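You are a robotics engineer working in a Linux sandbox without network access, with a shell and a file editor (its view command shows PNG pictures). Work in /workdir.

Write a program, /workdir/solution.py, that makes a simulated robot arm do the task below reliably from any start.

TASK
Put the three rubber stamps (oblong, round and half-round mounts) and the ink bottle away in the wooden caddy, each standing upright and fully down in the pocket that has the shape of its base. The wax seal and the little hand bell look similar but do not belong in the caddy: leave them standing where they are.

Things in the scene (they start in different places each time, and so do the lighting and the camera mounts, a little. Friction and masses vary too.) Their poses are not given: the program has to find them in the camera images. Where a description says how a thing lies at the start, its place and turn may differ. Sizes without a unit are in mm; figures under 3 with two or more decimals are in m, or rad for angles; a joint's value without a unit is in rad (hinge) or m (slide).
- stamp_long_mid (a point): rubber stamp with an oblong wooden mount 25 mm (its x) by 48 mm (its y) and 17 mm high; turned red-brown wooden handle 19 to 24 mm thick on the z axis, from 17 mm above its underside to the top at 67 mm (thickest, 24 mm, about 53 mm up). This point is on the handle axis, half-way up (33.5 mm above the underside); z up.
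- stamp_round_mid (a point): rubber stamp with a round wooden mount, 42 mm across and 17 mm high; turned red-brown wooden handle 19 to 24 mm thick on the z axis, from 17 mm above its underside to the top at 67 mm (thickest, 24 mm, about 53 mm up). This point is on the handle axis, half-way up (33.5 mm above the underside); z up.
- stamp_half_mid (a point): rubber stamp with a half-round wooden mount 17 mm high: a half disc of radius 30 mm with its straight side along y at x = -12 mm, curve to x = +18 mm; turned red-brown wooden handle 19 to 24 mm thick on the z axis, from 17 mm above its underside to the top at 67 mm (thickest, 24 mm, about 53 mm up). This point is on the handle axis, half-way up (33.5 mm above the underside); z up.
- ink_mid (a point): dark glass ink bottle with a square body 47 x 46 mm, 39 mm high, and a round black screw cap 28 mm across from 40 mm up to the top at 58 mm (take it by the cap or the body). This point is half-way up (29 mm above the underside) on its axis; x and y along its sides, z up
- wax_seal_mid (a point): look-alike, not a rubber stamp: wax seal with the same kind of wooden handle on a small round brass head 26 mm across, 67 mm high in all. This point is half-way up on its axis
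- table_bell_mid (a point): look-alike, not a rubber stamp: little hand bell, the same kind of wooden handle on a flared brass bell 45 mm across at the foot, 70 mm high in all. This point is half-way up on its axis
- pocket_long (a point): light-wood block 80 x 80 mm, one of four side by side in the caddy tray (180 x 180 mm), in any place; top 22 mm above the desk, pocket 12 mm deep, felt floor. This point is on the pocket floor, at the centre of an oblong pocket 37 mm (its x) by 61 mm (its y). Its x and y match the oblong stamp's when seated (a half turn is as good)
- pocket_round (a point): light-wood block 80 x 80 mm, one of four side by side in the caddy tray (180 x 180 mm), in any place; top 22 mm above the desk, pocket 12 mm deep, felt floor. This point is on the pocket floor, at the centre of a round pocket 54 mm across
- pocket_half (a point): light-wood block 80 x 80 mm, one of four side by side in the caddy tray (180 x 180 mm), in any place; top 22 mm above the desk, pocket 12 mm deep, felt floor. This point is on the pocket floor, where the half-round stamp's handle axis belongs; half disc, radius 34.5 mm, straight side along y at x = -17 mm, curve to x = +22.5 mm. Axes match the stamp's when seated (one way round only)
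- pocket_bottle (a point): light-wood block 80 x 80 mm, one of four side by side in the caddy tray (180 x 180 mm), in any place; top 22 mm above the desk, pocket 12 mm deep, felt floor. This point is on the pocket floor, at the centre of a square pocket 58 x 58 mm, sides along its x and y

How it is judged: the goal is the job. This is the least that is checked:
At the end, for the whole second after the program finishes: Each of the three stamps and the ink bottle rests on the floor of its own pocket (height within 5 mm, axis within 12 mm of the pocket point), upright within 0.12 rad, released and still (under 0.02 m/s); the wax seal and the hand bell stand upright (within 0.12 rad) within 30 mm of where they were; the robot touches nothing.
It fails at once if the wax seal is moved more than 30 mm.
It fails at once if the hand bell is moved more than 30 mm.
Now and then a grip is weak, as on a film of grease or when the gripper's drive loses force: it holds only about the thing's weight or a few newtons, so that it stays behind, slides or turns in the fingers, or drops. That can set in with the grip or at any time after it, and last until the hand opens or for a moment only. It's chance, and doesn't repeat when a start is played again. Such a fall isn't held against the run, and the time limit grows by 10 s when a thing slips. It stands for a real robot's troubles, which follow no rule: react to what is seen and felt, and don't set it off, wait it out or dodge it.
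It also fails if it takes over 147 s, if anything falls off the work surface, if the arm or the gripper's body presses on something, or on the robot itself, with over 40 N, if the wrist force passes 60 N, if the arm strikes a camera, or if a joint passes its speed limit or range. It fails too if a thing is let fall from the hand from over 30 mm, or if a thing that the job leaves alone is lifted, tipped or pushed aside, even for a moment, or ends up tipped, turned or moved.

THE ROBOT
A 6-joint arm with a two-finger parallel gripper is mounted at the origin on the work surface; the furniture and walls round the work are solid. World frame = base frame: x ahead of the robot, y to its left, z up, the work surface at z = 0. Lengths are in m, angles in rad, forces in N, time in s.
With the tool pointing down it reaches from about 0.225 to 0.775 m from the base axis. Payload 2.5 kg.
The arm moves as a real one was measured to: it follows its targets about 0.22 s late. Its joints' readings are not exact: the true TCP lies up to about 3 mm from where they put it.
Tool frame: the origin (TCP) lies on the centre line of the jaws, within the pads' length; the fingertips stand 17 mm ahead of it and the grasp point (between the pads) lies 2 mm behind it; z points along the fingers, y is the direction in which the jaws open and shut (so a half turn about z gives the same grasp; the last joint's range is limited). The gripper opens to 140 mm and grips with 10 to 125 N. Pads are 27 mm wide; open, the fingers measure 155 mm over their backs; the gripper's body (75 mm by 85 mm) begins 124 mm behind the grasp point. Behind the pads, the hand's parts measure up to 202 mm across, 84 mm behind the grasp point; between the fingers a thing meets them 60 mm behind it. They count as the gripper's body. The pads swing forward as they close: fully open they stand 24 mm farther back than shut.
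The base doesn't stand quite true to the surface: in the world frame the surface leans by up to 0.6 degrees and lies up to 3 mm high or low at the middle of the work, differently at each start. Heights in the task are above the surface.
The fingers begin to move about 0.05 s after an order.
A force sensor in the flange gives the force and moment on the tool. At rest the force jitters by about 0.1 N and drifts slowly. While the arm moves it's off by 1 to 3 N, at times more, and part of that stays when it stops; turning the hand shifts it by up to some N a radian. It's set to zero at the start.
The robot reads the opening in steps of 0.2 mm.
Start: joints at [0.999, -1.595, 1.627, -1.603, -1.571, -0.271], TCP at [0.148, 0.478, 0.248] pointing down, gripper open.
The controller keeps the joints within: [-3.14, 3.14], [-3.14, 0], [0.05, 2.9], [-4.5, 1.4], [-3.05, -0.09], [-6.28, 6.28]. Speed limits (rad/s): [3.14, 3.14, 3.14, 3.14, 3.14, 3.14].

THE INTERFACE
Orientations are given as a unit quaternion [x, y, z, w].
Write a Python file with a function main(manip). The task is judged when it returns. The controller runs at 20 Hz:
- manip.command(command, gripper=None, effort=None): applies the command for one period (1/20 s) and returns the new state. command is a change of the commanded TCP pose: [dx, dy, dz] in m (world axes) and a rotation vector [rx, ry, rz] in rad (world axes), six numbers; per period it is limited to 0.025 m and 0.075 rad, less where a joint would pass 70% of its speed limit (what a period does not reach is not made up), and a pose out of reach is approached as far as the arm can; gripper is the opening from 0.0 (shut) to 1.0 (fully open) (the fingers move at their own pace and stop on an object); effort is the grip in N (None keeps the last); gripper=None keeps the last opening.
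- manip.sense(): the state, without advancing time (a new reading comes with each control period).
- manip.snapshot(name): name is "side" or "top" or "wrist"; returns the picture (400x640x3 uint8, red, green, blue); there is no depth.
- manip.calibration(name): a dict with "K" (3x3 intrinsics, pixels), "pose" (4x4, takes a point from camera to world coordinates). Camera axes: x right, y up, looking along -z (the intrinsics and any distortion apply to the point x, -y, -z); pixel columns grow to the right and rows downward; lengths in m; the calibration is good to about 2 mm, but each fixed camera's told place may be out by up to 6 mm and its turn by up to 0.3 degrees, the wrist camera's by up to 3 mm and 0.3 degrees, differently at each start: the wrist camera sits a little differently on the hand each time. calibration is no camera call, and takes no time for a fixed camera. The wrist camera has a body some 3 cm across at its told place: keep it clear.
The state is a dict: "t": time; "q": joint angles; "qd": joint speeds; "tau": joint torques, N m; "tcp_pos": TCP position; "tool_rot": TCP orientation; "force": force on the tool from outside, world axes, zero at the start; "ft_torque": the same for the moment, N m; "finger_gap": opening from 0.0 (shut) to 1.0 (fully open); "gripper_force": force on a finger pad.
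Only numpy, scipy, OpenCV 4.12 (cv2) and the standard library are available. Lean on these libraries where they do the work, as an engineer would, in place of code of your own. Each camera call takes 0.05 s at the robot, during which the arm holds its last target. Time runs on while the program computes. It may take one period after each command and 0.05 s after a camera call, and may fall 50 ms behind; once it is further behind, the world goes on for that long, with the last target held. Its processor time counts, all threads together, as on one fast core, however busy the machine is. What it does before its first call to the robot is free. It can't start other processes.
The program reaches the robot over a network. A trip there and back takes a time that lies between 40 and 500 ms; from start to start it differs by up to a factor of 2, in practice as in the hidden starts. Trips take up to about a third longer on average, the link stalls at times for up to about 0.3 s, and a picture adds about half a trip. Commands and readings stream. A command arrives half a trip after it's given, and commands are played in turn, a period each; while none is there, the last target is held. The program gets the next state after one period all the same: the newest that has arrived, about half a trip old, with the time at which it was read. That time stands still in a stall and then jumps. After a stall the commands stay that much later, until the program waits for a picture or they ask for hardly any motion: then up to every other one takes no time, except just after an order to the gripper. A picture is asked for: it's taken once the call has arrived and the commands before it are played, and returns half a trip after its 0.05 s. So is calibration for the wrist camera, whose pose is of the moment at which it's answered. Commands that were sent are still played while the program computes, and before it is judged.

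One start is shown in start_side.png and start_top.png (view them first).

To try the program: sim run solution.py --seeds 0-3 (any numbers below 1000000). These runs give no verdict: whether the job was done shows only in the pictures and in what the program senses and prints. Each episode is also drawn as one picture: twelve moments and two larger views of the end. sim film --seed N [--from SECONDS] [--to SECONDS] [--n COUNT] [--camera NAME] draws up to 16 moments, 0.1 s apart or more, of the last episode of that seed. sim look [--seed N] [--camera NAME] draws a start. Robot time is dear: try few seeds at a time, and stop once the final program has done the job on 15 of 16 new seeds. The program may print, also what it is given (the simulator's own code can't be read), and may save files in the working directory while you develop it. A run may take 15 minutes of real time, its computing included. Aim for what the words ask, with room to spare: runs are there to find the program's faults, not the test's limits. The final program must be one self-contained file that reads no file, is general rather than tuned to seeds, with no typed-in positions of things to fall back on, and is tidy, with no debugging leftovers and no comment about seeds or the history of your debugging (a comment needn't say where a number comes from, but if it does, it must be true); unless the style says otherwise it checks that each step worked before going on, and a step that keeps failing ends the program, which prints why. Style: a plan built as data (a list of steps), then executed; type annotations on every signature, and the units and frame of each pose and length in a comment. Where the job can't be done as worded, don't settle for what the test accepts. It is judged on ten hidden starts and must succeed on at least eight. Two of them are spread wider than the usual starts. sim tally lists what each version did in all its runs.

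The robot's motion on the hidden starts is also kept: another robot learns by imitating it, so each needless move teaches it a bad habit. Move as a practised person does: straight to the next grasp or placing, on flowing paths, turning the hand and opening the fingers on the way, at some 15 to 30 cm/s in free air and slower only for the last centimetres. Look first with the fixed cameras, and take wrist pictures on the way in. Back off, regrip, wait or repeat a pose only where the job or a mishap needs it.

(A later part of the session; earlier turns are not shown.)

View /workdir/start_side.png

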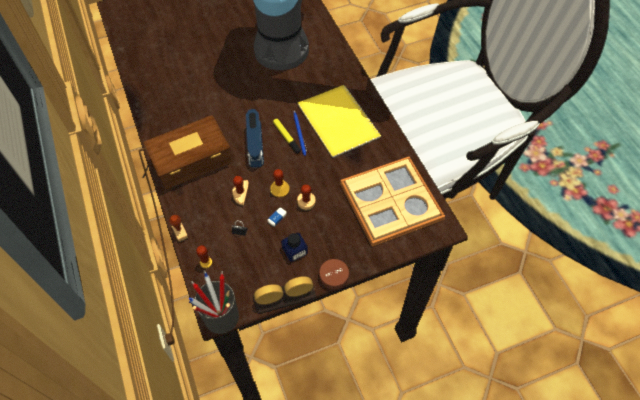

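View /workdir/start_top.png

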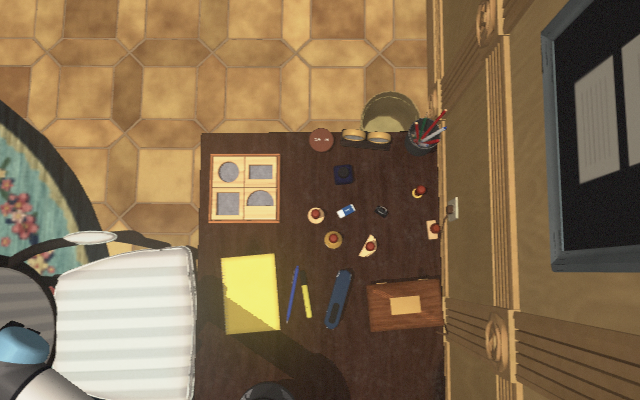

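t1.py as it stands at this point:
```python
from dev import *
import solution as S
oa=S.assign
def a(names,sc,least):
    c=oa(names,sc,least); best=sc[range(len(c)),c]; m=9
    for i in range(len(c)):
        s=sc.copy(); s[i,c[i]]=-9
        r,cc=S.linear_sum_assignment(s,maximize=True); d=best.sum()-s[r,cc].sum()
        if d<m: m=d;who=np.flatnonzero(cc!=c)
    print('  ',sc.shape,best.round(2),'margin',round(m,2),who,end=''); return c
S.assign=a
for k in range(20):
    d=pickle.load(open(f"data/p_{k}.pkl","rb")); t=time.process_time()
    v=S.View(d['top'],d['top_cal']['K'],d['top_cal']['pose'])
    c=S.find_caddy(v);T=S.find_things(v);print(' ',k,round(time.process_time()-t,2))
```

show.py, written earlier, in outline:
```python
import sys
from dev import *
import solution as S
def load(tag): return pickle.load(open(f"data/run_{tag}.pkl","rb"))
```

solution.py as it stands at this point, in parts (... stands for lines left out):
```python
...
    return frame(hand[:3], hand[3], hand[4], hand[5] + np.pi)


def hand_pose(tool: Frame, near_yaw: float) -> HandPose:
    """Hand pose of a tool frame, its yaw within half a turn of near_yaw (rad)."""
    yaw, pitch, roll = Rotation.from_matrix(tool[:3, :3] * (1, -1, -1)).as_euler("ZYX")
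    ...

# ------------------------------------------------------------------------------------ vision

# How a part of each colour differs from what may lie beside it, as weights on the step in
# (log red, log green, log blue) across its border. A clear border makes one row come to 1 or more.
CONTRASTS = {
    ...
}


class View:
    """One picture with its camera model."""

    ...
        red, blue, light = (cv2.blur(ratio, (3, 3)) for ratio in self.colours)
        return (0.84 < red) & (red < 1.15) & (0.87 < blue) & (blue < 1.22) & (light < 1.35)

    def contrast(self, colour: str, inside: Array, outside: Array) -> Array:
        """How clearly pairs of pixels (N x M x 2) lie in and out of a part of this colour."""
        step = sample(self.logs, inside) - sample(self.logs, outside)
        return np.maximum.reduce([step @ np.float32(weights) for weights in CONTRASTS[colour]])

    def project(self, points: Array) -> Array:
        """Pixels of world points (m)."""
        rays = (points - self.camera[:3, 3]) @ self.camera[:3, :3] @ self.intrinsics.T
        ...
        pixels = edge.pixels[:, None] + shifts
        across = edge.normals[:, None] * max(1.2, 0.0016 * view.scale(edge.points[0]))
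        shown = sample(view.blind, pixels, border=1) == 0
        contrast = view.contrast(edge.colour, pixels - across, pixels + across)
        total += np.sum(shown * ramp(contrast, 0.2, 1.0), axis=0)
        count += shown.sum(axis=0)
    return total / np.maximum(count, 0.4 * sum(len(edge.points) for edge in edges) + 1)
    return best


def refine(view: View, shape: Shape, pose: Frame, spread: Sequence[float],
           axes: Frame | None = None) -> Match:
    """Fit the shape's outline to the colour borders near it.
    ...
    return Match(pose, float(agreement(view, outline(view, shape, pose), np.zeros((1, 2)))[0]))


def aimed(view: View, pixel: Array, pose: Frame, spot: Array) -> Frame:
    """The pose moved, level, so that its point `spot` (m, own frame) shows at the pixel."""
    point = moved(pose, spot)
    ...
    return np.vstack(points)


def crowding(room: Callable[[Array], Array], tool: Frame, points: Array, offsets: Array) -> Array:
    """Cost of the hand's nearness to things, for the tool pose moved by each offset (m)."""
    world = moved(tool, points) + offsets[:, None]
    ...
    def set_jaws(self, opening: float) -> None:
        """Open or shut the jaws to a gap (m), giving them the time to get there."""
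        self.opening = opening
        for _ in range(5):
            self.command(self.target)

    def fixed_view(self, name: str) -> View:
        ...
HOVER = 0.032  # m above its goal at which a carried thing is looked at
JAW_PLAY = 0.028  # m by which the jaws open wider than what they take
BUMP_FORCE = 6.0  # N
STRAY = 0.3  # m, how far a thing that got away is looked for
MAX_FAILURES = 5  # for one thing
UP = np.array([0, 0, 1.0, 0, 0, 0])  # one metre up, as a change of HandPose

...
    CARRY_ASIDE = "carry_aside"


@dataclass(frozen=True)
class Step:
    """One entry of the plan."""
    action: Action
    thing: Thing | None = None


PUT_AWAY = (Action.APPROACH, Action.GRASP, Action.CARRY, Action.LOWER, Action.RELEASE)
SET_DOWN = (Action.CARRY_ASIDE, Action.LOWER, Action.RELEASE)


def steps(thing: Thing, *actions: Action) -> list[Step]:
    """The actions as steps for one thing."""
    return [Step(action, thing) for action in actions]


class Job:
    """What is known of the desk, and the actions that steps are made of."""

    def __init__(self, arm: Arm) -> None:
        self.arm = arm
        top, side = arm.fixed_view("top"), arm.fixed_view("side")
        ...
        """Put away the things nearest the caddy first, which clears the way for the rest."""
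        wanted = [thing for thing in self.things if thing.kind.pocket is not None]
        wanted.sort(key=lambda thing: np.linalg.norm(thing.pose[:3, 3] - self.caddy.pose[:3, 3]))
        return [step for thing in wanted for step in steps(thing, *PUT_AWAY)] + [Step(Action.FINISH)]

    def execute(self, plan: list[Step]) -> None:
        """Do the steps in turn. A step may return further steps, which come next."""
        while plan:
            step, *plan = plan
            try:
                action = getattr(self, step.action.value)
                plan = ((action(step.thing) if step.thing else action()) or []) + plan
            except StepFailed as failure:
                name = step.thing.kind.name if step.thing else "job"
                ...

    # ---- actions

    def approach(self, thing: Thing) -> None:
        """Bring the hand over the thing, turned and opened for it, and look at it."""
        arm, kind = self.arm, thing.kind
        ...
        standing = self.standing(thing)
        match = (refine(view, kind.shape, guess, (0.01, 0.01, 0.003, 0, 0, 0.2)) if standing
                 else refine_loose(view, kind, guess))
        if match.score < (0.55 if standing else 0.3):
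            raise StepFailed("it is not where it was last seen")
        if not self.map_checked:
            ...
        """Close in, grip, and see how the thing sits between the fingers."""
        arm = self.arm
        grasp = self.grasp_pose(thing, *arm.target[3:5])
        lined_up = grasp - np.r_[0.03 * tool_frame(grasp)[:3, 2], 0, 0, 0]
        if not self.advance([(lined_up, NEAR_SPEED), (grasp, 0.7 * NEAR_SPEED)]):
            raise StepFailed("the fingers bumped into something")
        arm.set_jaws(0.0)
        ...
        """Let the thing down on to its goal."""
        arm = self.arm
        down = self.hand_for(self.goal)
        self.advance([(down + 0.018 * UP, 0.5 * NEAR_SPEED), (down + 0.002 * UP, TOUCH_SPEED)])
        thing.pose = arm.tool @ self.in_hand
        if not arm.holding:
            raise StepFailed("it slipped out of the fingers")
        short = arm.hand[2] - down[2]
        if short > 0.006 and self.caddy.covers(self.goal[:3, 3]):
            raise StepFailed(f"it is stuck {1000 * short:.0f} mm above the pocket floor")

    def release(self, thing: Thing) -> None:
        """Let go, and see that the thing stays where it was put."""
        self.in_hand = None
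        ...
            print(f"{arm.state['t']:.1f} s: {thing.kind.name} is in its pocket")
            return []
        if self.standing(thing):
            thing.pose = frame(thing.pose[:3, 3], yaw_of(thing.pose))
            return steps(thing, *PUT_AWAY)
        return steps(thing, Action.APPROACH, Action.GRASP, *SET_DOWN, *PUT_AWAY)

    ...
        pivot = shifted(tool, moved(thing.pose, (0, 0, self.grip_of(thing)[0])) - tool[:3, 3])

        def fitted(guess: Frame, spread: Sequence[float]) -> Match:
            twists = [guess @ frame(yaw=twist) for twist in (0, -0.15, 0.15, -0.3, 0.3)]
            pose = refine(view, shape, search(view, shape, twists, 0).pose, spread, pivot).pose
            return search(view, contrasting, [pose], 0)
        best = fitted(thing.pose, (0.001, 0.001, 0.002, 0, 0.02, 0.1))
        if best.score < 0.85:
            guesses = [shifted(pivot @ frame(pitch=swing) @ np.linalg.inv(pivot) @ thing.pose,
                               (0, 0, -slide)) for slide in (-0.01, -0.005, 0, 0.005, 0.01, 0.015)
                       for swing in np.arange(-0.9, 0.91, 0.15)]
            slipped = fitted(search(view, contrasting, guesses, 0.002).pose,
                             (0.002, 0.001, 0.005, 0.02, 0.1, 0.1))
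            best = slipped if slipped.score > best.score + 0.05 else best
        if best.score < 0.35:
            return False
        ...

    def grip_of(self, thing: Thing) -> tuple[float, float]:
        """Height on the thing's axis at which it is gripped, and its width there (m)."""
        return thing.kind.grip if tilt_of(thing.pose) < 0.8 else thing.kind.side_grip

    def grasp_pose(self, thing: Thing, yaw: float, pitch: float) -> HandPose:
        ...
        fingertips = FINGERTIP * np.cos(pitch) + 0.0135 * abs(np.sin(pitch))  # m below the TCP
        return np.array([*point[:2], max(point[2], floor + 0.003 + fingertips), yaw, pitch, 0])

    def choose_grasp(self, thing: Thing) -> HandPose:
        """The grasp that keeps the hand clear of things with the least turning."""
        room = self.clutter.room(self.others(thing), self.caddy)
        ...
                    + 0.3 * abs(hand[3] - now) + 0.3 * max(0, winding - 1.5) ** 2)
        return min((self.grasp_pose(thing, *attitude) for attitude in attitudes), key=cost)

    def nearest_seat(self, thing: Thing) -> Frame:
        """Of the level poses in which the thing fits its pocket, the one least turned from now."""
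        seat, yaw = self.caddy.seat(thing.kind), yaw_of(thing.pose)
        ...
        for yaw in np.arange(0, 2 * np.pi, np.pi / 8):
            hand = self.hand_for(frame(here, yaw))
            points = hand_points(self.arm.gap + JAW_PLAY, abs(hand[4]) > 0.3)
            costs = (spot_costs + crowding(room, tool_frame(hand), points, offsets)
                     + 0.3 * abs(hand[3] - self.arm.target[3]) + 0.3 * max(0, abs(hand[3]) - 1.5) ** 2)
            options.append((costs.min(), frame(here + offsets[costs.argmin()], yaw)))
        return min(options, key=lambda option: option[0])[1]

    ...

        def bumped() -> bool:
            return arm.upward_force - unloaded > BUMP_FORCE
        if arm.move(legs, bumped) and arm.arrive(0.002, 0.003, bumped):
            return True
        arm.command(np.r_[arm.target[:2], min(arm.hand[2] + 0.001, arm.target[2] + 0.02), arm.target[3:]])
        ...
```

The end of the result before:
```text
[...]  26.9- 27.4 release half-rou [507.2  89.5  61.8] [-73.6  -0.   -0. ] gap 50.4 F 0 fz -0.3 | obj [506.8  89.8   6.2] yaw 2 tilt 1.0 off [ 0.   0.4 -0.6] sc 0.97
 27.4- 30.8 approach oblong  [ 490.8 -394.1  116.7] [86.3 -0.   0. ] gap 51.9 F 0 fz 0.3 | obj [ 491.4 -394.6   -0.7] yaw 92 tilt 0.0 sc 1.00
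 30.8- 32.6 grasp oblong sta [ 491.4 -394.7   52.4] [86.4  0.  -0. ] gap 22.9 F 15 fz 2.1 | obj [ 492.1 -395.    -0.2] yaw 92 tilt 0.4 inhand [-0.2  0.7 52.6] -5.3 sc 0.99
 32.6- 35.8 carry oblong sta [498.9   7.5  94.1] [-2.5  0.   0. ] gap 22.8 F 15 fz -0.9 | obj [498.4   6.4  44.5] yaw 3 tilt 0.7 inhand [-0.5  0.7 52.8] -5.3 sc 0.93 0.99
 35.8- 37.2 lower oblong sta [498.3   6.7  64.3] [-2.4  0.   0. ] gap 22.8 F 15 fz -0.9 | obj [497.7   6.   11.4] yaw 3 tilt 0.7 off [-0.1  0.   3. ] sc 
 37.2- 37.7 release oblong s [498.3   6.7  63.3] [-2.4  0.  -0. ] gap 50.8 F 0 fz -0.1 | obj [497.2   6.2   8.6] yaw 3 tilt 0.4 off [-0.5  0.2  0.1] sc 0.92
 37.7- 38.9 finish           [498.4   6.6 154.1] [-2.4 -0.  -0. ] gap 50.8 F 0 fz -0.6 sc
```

```bash
cd /workdir; python3 -c "
import cv2,numpy as np
a=cv2.imread('pics/fit_1.png');b=cv2.imread('pics/fit_3.png');print(a.shape)
cv2.imwrite('pics/z.png',np.vstack([a[1200:],b[:400]]))"
```

View /workdir/pics/z.png

```text
(2000, 2000, 3)
```

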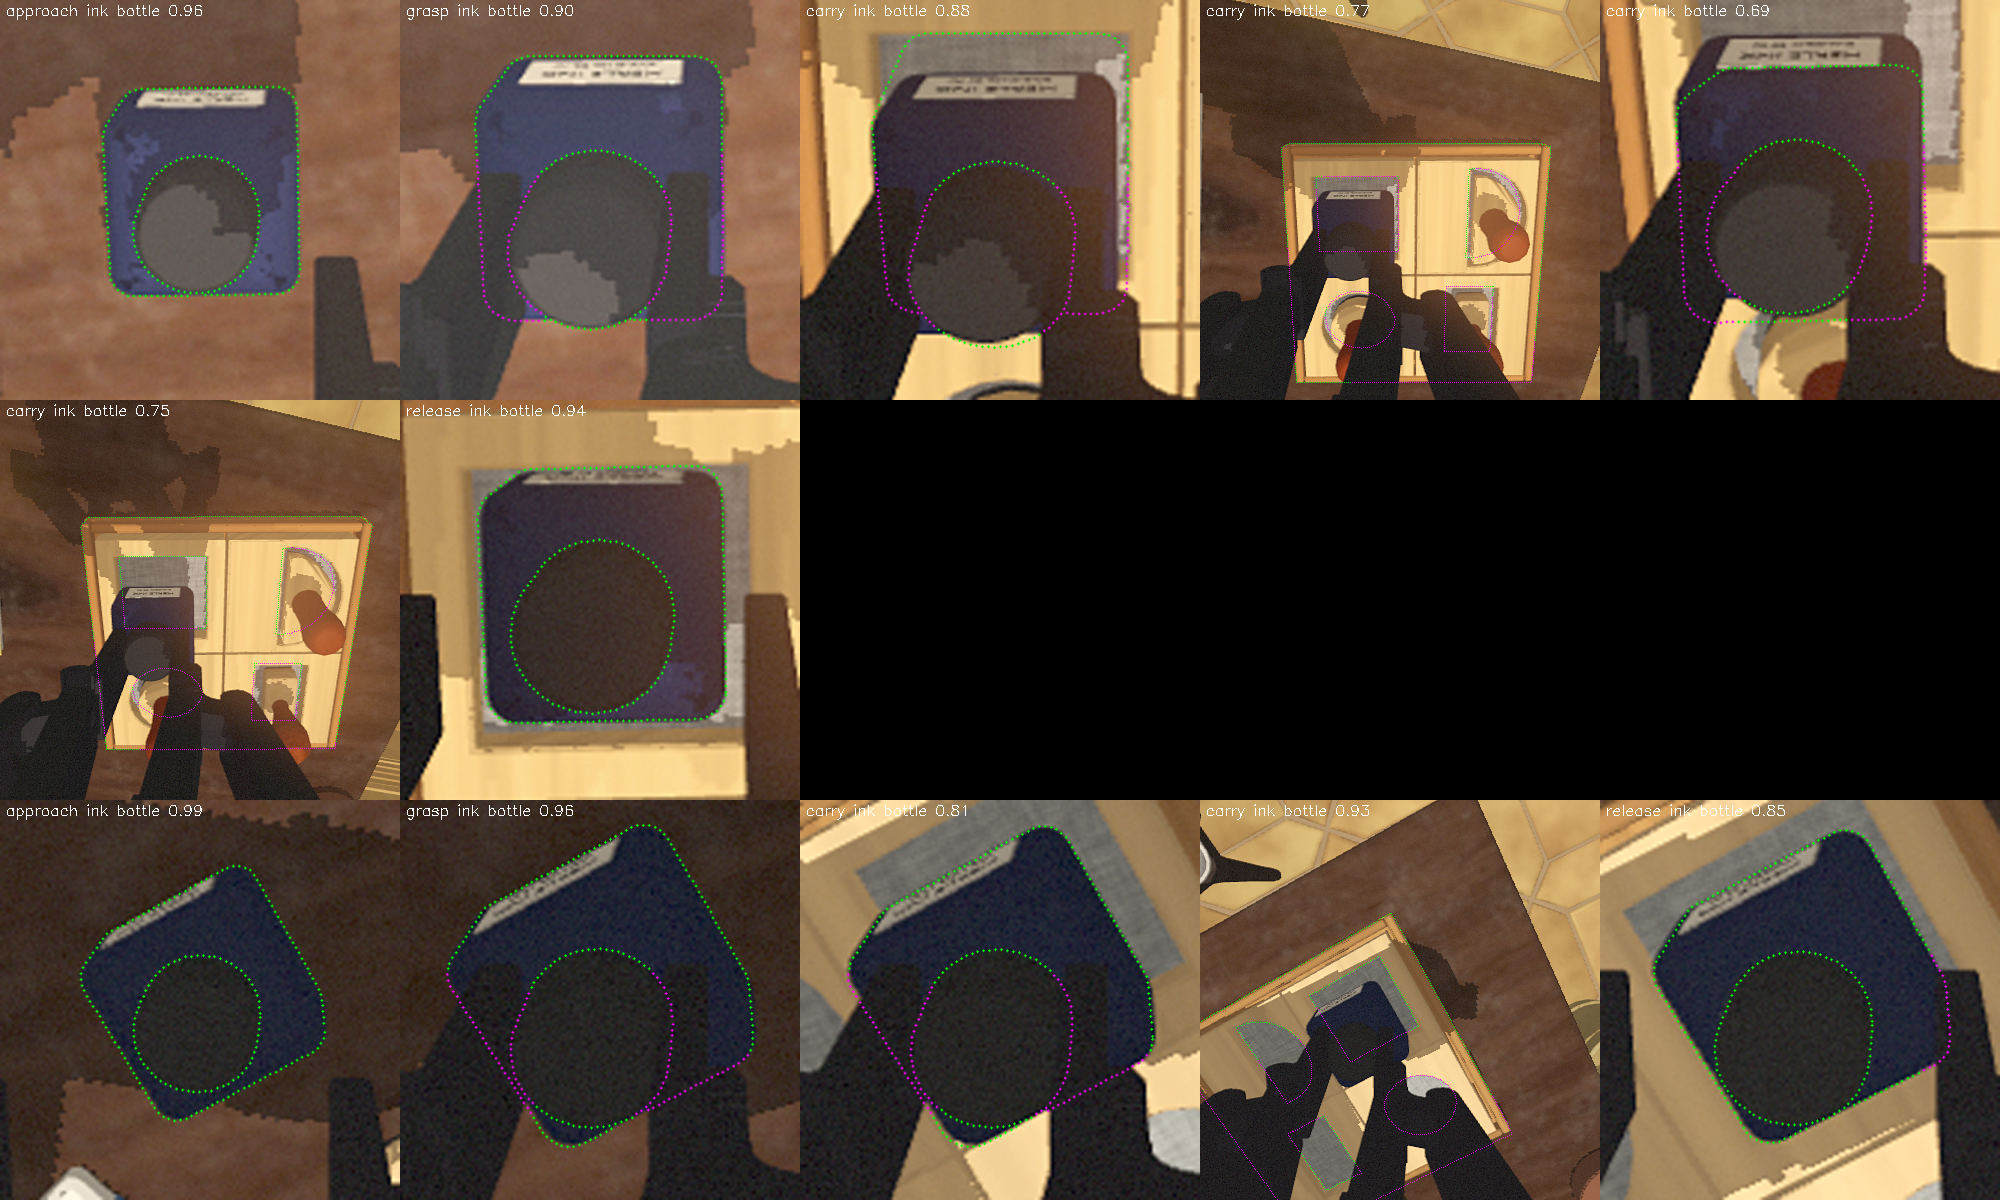

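```bash
cd /workdir; python3 - <<'E'
s=open('solution.py').read()
def rep(a,b,n=1):
    global s
    assert s.count(a)>=1,a
    s=s.replace(a,b)
def between(a,b,new):
    global s
    i=s.index(a);j=s.index(b,i);s=s[:i]+new+s[j:]
between("# How a part of each colour differs","class View:",'''@dataclass(frozen=True)
class Look:
    """How a colour shows, as weights on (log red, log green, log blue) relative to the desk."""
    borders: Sequence[Sequence[float]]  # on the step into it; one row comes to 1 at a clear border
    inside: Sequence[float]  # on the colour itself, with a constant last; below 0 rules it out


LIGHT, DARK = (0, 3.3, 0, 0), (0, -3.3, 0, 2.2)
LOOKS = {
    "red": Look([(4.0, -2.5, -1.5)], (8, -8, 0, 0.5)),
    "pale": Look([(-2.4, 4.3, -1.2), (2.8, 0, -2.8)], LIGHT),  # against the desk; against felt
    "brass": Look([(-2.0, 4.0, -1.4)], LIGHT),
    "tray": Look([(0, 2.5, -1.8)], (0, 3.3, 0, 1)),
    "felt": Look([(-1.6, -2.2, 3.8)], LIGHT),
    "blue": Look([(-2.0, 0, 2.0), (0, -0.8, 0)], DARK),  # against the desk; against the caddy
    "black": Look([(0, 3.0, -3.0), (-3.0, 3.0, 0), (0, -0.8, 0)], DARK),  # glass; desk; caddy
}


''')
between("    def contrast(self","    def project(self",'''    def contrast(self, colour: str, pixels: Array, outward: Array) -> tuple[Array, Array]:
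        """At pixels (N x M x 2): how clear a border of the colour is, and how right its inside."""
        look = LOOKS[colour]
        inside = sample(self.logs, pixels - outward)
        step = inside - sample(self.logs, pixels + outward)
        return (np.maximum.reduce([step @ np.float32(weights) for weights in look.borders]),
                np.clip(inside @ np.float32(look.inside[:3]) + look.inside[3], 0, 1))

''')
rep('''        contrast = view.contrast(edge.colour, pixels - across, pixels + across)
        total += np.sum(shown * ramp(contrast, 0.2, 1.0), axis=0)''','''        border, inside = view.contrast(edge.colour, pixels, across)
        total += np.sum(shown * ramp(border, 0.2, 1.0) * inside, axis=0)''')
between("def refine(view","def aimed(",'''def borders_near(view: View, edge: Edge, reach: int) -> tuple[Array, Array]:
    """Which edge points have a border of their colour within reach (px), and its pixel."""
    offsets = np.arange(-reach, reach + 0.1, 0.5)
    across = edge.normals[:, None]
    steps, _ = view.contrast(edge.colour, edge.pixels[:, None] + offsets[:, None] * across, across)
    peaks = np.clip(steps, 0, 1) * (steps >= ndimage.maximum_filter1d(steps, 5))
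    best = (peaks * (1 - 0.6 * (offsets / reach) ** 2)).argmax(axis=1)  # clear, and near
    height = steps[np.arange(len(steps)), best]
    weights = np.clip(steps - height[:, None] / 2, 0, None) * (abs(offsets - offsets[best, None]) <= 2)
    found = (height > 0.45) & (sample(view.blind, edge.pixels[None], border=1)[0] == 0)
    distance = weights @ offsets / (weights.sum(axis=1) + 1e-9)
    return found, edge.pixels + distance[:, None] * edge.normals


def refine(view: View, shape: Shape, pose: Frame, spread: Sequence[float],
           axes: Frame | None = None) -> Match:
    """Fit the shape's outline to the colour borders near it.

    spread: how far the pose is expected to be off along (m) and about (rad) the x, y and z of
    `axes`, which by default are the world's, through the shape's origin.
    """
    axes = frame(pose[:3, 3]) if axes is None else axes
    from_axes = np.linalg.inv(axes)
    free = np.flatnonzero(spread)

    def motion(amounts: Array) -> Frame:
        twist = np.zeros(6)
        twist[free] = amounts * np.take(spread, free)
        change = np.eye(4)
        change[:3, :3], change[:3, 3] = cv2.Rodrigues(twist[3:])[0], twist[:3]
        return axes @ change @ from_axes

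    def misfit(amounts: Array, points: Array, borders: Array, normals: Array) -> Array:
        off = np.sum((view.project(moved(motion(amounts), points)) - borders) * normals, axis=1)
        return np.r_[0.5 * np.sign(off) * np.sqrt(np.log1p(off ** 2)), amounts]  # Cauchy loss

    fit = np.zeros(len(free))
    for span in (0.004, 0.003, 0.002):  # m, how far a border is looked for
        change = motion(fit)
        rows = [np.empty((0, 7))]
        for edge in outline(view, shape, change @ pose):
            found, pixels = borders_near(view, edge, max(3, round(span * view.scale(pose[:3, 3]))))
            rows.append(np.c_[moved(np.linalg.inv(change), edge.points), pixels, edge.normals][found])
        fit = least_squares(misfit, fit, method="lm", ftol=1e-3,
                            args=np.hsplit(np.vstack(rows), (3, 5))).x
    return search(view, shape, [motion(fit) @ pose], 0)


''')
rep("for twist in (0, -0.15, 0.15, -0.3, 0.3)]","for twist in TWISTS]")
rep("        if best.score < 0.85:","        if best.score < 0.8:")
rep("slipped.score > best.score + 0.05","slipped.score > best.score + 0.15")
rep("MAX_FAILURES = 5","TWISTS = (0, -0.15, 0.15, -0.3, 0.3)  # rad, tried about a thing's axis when its turn is in doubt\nMAX_FAILURES = 5")
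# plan with yaws
rep('''    thing: Thing | None = None

''','''    thing: Thing | None = None
    yaw: float | None = None  # rad, world frame: the hand's yaw for the grasp, if chosen ahead

''')
between("        return [step for thing in wanted","    def execute(",'''        plan = []
        for thing, yaw in zip(wanted, self.choose_yaws(wanted)):
            plan += [Step(Action.APPROACH, thing, yaw), *steps(thing, *PUT_AWAY[1:])]
        return [*plan, Step(Action.FINISH)]

''')
rep('''                action = getattr(self, step.action.value)
                plan = ((action(step.thing) if step.thing else action()) or []) + plan''','''                arguments = [value for value in (step.thing, step.yaw) if value is not None]
                plan = (getattr(self, step.action.value)(*arguments) or []) + plan''')
between("    def approach(self","        if match.score < (0.55",'''    def approach(self, thing: Thing, yaw: float | None = None) -> None:
        """Bring the hand over the thing, opened and turned to yaw (rad) for it, and look at it."""
        arm, kind = self.arm, thing.kind
        standing = self.standing(thing)
        if standing:
            thing.pose = frame(thing.pose[:3, 3], yaw_of(thing.pose))
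            grasp = self.grasp_pose(thing, self.choose_yaws([thing])[0] if yaw is None else yaw, 0)
        else:
            grasp = self.choose_rescue(thing)
        arm.opening = self.grip_of(thing)[1] + JAW_PLAY
        self.travel(drawn_back(grasp, LOOK_BACK))
        view, _ = arm.wrist_view()
        guess = search(view, kind.shape, [thing.pose @ frame(yaw=twist) for twist in TWISTS], 0.025).pose
        match = (refine(view, kind.shape, guess, (0.01, 0.01, 0.003, 0, 0, 0.2)) if standing
                 else refine_loose(view, kind, guess))
''')
rep('''            thing.pose = frame(thing.pose[:3, 3], yaw_of(thing.pose))
            return steps(thing, *PUT_AWAY)''','''            return steps(thing, *PUT_AWAY)''')
rep('''        lined_up = grasp - np.r_[0.03 * tool_frame(grasp)[:3, 2], 0, 0, 0]
        if not self.advance([(lined_up, NEAR_SPEED)''','''        if not self.advance([(drawn_back(grasp, 0.03), NEAR_SPEED)''')
rep('''def hand_pose(tool''','''def drawn_back(hand: HandPose, distance: float) -> HandPose:
    """The hand pose moved backwards along the fingers by a distance (m)."""
    return hand - np.r_[distance * tool_frame(hand)[:3, 2], 0, 0, 0]


def hand_pose(tool''')
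between("    def choose_grasp(self","    def nearest_seat(",'''    def choose_yaws(self, order: Sequence[Thing]) -> list[float]:
        """Hand yaws (rad) for gripping standing things in turn, clear of others, turning least."""
        yaws = np.linspace(-np.pi, np.pi, 37)
        costs, hand_yaws, histories = np.zeros(1), self.arm.target[3:4], [[]]
        for index, thing in enumerate(order):
            room = self.clutter.room([t for t in self.things if t not in order[:index + 1]], self.caddy)
            points = hand_points(thing.kind.grip[1] + JAW_PLAY, leaning=False)
            position = moved(thing.pose, (0, 0, thing.kind.grip[0]))
            tools = np.array([tool_frame(np.r_[position, yaw, 0, 0]) for yaw in yaws])
            turn = wrap(yaw_of(self.nearest_seat(thing)) - yaw_of(thing.pose))
            ways = costs + TURN_COST * abs(yaws[:, None] - hand_yaws)
            histories = [histories[way] + [yaw] for way, yaw in zip(ways.argmin(axis=1), yaws)]
            hand_yaws = yaws + turn
            costs = ways.min(axis=1) + crowding(room, tools, points) + winding(yaws) + winding(hand_yaws)
        return histories[costs.argmin()]

    def choose_rescue(self, thing: Thing) -> HandPose:
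        """The roomiest grasp of a thing that leans, lies, or stands askew on the caddy.

        The jaws go across its axis. If it lies, the hand leans about half as far as it does,
        and will lean the other way when it has brought it upright.
        """
        now, tilt = self.arm.target[3], tilt_of(thing.pose)
        heading = np.arctan2(thing.pose[1, 2], thing.pose[0, 2])
        flips = (0, np.pi) if tilt > 0.12 else np.arange(0, 2 * np.pi, np.pi / 6)
        leans = (tilt - 1.05, tilt - 0.9, tilt - 0.75) if tilt > LYING else (0,)
        hands = np.array([self.grasp_pose(thing, now + wrap(heading + flip - now),
                                          max(lean, 0) * np.cos(flip))
                          for flip in flips for lean in leans])
        costs = crowding(self.clutter.room(self.others(thing), self.caddy),
                         np.array([tool_frame(hand) for hand in hands]),
                         hand_points(self.grip_of(thing)[1] + JAW_PLAY, leaning=tilt > LYING))
        return hands[np.argmin(costs + TURN_COST * abs(hands[:, 3] - now) + winding(hands[:, 3]))]

''')
rep("tilt_of(thing.pose) < 0.8 else","tilt_of(thing.pose) < LYING else")
rep("STRAY = 0.3","LYING = 0.8  # rad of tilt beyond which a thing counts as fallen over\nTURN_COST = 0.3  # per rad that the hand turns, on the scale of crowding()\nSTRAY = 0.3")
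between("def crowding(","# ------",'''def crowding(room: Callable[[Array], Array], tools: Array, points: Array) -> Array:
    """For each tool Frame, a cost for its points' nearness to things and for awkward reach."""
    world = points @ tools[:, :3, :3].transpose(0, 2, 1) + tools[:, None, :3, 3]
    nearness = ramp(room(world - (0, 0, 0.01)), 0.035, 0.0)
    wrist = np.hypot(*(tools[:, :2] @ (0, 0, WRIST_Z, 1)).T)  # m from the base axis
    return np.sum(nearness ** 2, axis=1) + 20 * (ramp(wrist, 0.72, 0.8) + ramp(wrist, 0.3, 0.2))


def winding(yaw: Array | float) -> Array | float:
    """A cost for a hand yaw (rad) that winds the last joint far from the middle of its range."""
    return 0.2 * np.maximum(abs(yaw) - 1.5, 0) ** 2


''')
between("            costs = (spot_costs + crowding","            options.append",'''            tools = np.tile(tool_frame(hand), (len(offsets), 1, 1))
            tools[:, :3, 3] += offsets
            costs = (spot_costs + crowding(room, tools, points)
                     + TURN_COST * abs(hand[3] - self.arm.target[3]) + winding(hand[3]))
''')
rep("arm.arrive(0.002, 0.003, bumped)","arm.arrive(0.002, 0.005, bumped)")
rep("        for _ in range(5):\n            self.command(self.target)","        for _ in range(4):\n            self.command(self.target)")
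between("        short = arm.hand[2] - down[2]","    def release(",'''        short = arm.hand[2] - down[2]
        if not arrived and short > 0.007 and self.caddy.covers(self.goal[:3, 3]):
            raise StepFailed(f"it is stuck {1000 * short:.0f} mm above the pocket floor")

''')
rep("        self.advance([(down + 0.018 * UP, 0.5 * NEAR_SPEED), (down + 0.002 * UP, TOUCH_SPEED)])","        # The arm is stiff and late, so it stops a hair short instead of pressing on the floor.\n        arrived = self.advance([(down + 0.018 * UP, 0.5 * NEAR_SPEED), (down + 0.002 * UP, TOUCH_SPEED)])")
open('solution.py','w').write(s)
E
python3 t1.py | cut -c1-160
cat > replay_hold.py <<'E'
from show import *
class J(S.Job):
    def __init__(s): pass
for tag in sys.argv[1:]:
    L=load(tag);ih=None
    for e in L['ev']:
        act,name=e['step'].split(' ',1)
        if act=='grasp': ih=e['in_hand']
        if act=='carry':
            fs=[f for f in L['fits'] if f['step']==e['step'] and e['t0']<=L['pics'][f['pic']]['before']['t']<=e['t1']]
            if not fs: continue
            p,v=view(L,fs[0]);k=[k for k in S.KINDS if k.name==name][0]
            M=np.array([[-0.0007,0.9698,0.244,0.0816],[1,0.0006,0.0003,0.0223],[0.0002,0.244,-0.9698,-0.2073],[0,0,0,1]]);tool=p['cam']@np.linalg.inv(M)
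            out=[]
            # pretend the hold was different before: the check has to find the real one again
            for dz,sw,tw in ((0,0,0),(.005,0,0),(.012,0,0),(0,.15,0),(0,-.3,0),(.006,.2,.1),(0,0,.25)):
                piv=S.frame();j=J();j.in_hand=S.shifted(S.frame(pitch=sw)@ih@S.frame(yaw=tw),(0,0,-dz));th=S.Thing(k,tool@j.in_hand)
                ok=j.check_hold(th,v,tool);d=np.linalg.inv(ih)@j.in_hand
                out.append(f"{'' if ok else 'X'}{np.hypot(*d[:2,3])*1000:.1f}/{d[2,3]*1000:+.1f}/{np.degrees(S.tilt_of(d)):.0f}/{np.degrees(S.yaw_of(d))*(k.symmetry>0):.0f}".ljust(18))
            print(tag,name[:6],*out)
E
python3 replay_hold.py 0 1 2 3
```

```text
   (4, 9) [0.97 1.   1.   1.  ] margin 0.53 [0 2]   (5, 8) [0.96 1.05 1.03 0.94 1.06] margin 0.27 [0]   (1, 3) [0.99] margin 0.73 [0]  0 0.57
   (4, 9) [0.96 1.   0.99 0.96] margin 0.53 [0 2]   (5, 9) [1.04 1.03 1.03 0.95 0.96] margin 0.34 [1 4]   (1, 6) [0.94] margin 0.51 [0]  1 0.63
   (4, 13) [0.98 1.   0.99 0.95] margin 0.5 [0 2]   (5, 10) [1.06 1.1  1.09 0.97 1.01] margin 0.44 [0 2]   (1, 4) [0.96] margin 0.66 [0]  2 0.71
   (4, 10) [0.96 0.99 0.97 0.93] margin 0.57 [0 2]   (5, 9) [1.07 1.11 1.09 0.92 1.04] margin 0.35 [0]   (1, 4) [0.99] margin 0.7 [0]  3 0.61
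   (4, 12) [0.93 0.99 0.97 0.94] margin 0.55 [0 2]   (5, 12) [1.09 1.14 1.06 1.02 1.09] margin 0.34 [0 2]   (1, 4) [0.96] margin 0.62 [0]  4 0.8
   (4, 10) [0.76 0.89 0.75 0.77] margin 0.43 [0 2]   (5, 9) [1.12 1.15 1.15 1.04 1.02] margin 0.48 [0 2]   (1, 7) [0.99] margin 0.56 [0]  5 0.62
   (4, 10) [0.87 0.99 0.92 0.81] margin 0.58 [0 2]   (5, 18) [1.13 1.12 1.09 0.79 0.85] margin 0.4 [1 4]   (1, 6) [0.87] margin 0.5 [0]  6 0.97
   (4, 9) [0.85 1.   0.9  0.85] margin 0.37 [0 2]   (5, 13) [1.02 1.09 1.09 1.   1.08] margin 0.45 [0 2]   (1, 8) [0.96] margin 0.53 [0]  7 0.79
   (4, 8) [0.69 0.9  0.85 0.79] margin 0.42 [0 2]   (5, 10) [1.09 1.11 1.08 1.05 1.09] margin 0.43 [0 2]   (1, 5) [0.97] margin 0.55 [0]  8 0.6
   (4, 7) [0.83 0.98 0.85 0.83] margin 0.44 [0 2]   (5, 8) [1.09 1.09 1.1  0.96 1.04] margin 0.46 [0]   (1, 5) [1.] margin 0.57 [0]  9 0.51
   (4, 10) [0.95 1.   0.96 0.96] margin 0.5 [0 2]   (5, 8) [1.1  1.07 1.09 1.   1.02] margin 0.51 [1 4]   (1, 6) [0.87] margin 0.53 [0]  10 0.56
   (4, 12) [0.96 1.   0.99 0.97] margin 0.5 [0 2]   (5, 12) [1.09 1.08 1.06 1.   1.05] margin 0.38 [0 2]   (1, 5) [0.96] margin 0.52 [0]  11 0.75
   (4, 10) [0.93 1.   0.93 0.88] margin 0.43 [0 2]   (5, 12) [1.1  1.12 1.07 0.95 1.02] margin 0.44 [1 4]   (1, 5) [0.98] margin 0.61 [0]  12 0.74
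   (4, 10) [0.89 1.   0.94 0.9 ] margin 0.39 [0 2]   (5, 8) [1.04 1.14 1.08 0.87 0.92] margin 0.4 [0]   (1, 3) [0.91] margin 0.62 [0]  13 0.55
   (4, 7) [0.95 1.   0.97 0.95] margin 0.43 [0 2]   (5, 8) [1.01 1.06 1.06 1.07 1.07] margin 0.3 [0]   (1, 3) [0.97] margin 0.7 [0]  14 0.5
   (4, 10) [0.92 0.99 0.94 0.93] margin 0.56 [0 2]   (5, 11) [1.04 1.11 1.1  0.93 0.77] margin 0.41 [1 4]   (1, 7) [0.96] margin 0.67 [0]  15 0.71
   (4, 11) [0.96 1.   0.93 0.95] margin 0.42 [0 2]   (5, 15) [1.1  1.08 1.07 1.02 1.06] margin 0.4 [1 4]   (1, 5) [0.95] margin 0.54 [0]  16 0.89
   (4, 9) [0.95 1.   0.98 0.92] margin 0.54 [0 2]   (5, 7) [1.04 1.11 1.05 0.93 0.99] margin 0.52 [0]   (1, 2) [0.82] margin 0.54 [0]  17 0.45
   (4, 12) [0.99 1.   0.99 0.96] margin 0.47 [0 2]   (5, 10) [1.06 1.07 1.04 1.04 1.05] margin 0.32 [0]   (1, 3) [0.94] margin 0.64 [0]  18 0.64
   (4, 8) [0.98 1.   0.99 0.98] margin 0.51 [0 2]   (5, 9) [1.08 1.14 1.09 0.97 0.96] margin 0.44 [0 2]   (1, 3) [0.91] margin 0.6 [0]  19 0.55
0 half-r 0.7/-0.9/1/-0      0.1/+1.5/1/0       0.5/+0.5/1/-0      0.3/+1.7/1/-0      14.0/+2.9/15/-3    0.8/-1.0/1/-0      0.7/-0.9/1/-0     
0 ink bo 1.0/-1.7/1/0       0.5/+1.0/1/0       1.4/-3.9/0/0       1.3/-2.9/1/0       1.2/-2.7/1/0       1.2/-3.0/1/1       1.0/-1.8/1/0      
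0 round  0.1/-0.4/0/-0      0.5/+2.1/1/0       1.7/+7.0/1/-0      0.5/+2.7/1/0       16.2/+3.1/17/0     0.1/-0.2/0/-0      0.1/-0.3/0/0      
0 oblong 0.2/-0.4/0/3       0.8/+1.9/0/3       0.5/+1.2/1/2       1.1/+4.1/1/3       15.3/+2.7/17/-4    0.3/-0.1/0/2       0.2/-0.3/0/3      
1 oblong 0.2/+0.0/0/0       0.6/+2.4/1/0       0.6/+1.8/1/0       0.7/+2.4/1/0       15.6/+4.1/17/18    0.3/+0.2/0/-0      0.2/+0.0/0/-0     
1 round  0.7/+0.7/0/-0      1.3/+3.0/0/-0      2.2/+6.3/1/0       1.4/+2.8/0/-0      16.1/+3.8/17/-0    0.9/+0.5/1/-0      0.7/+0.7/0/0      
1 half-r 0.2/-0.1/0/1       0.5/+2.1/1/1       1.6/+7.7/0/1       0.5/+1.9/1/2       0.5/+2.1/1/2       0.3/-0.5/0/1       0.3/-0.0/0/1      
1 ink bo 0.3/-0.3/0/-0      0.4/+2.0/0/-1      0.3/-0.6/0/-1      0.4/-0.6/0/-1      0.4/-0.7/0/-1      0.3/-1.0/0/0       0.2/-0.3/0/-1     
1 ink bo 1.7/+0.8/2/-1      2.5/+3.4/2/-2      5.1/+1.9/7/1       6.1/+0.5/7/-1      5.4/+0.2/7/1       5.5/-0.7/6/2       1.4/+0.7/1/0      
2 round  0.0/-0.1/0/0       0.6/+2.4/0/0       1.7/+6.9/0/-0      0.7/+3.2/1/-0      16.3/+3.6/17/0     0.1/-0.1/0/0       0.0/-0.2/0/0      
2 oblong 0.2/-0.4/0/0       0.4/+2.0/0/0       0.4/+1.2/1/0       0.5/+1.9/1/0       16.2/+3.7/17/9     0.4/-0.1/0/0       0.2/-0.4/0/0      
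2 ink bo 0.5/-0.3/0/-0      0.2/+2.0/1/0       1.5/+8.6/0/0       0.5/-0.4/0/-0      0.5/-0.4/0/-0      0.5/-0.7/0/0       0.5/-0.3/0/-0     
2 half-r 0.2/+0.3/0/0       0.6/+2.4/0/0       0.6/+1.1/0/0       0.6/+1.8/0/0       14.7/+3.6/16/-20   0.5/+0.0/0/0       0.2/+0.3/0/-0     
3 ink bo 0.5/-0.7/0/0       0.1/+1.9/0/-0      1.3/+8.5/0/0       0.4/-0.0/0/-0      1.0/-3.0/0/0       4.1/+1.2/5/-0      0.5/-0.7/0/0      
3 round  0.1/-0.0/0/-0      0.5/+2.3/1/0       0.3/+1.8/1/0       0.5/+2.7/1/-0      0.5/+2.9/1/-0      0.1/-0.2/0/0       0.1/-0.0/0/0      
3 half-r 0.3/-0.2/0/1       0.4/+2.1/1/1       0.2/+1.1/1/1       0.1/+1.4/1/1       0.1/+1.5/1/1       0.4/+3.1/1/1       0.3/-0.2/0/1      
3 oblong 0.4/-0.2/0/-0      0.3/+2.0/1/-0      0.0/+1.3/1/-0      0.2/+2.3/1/-0      15.5/+3.6/17/19    0.3/+0.0/0/-0      0.4/-0.2/0/-0
```

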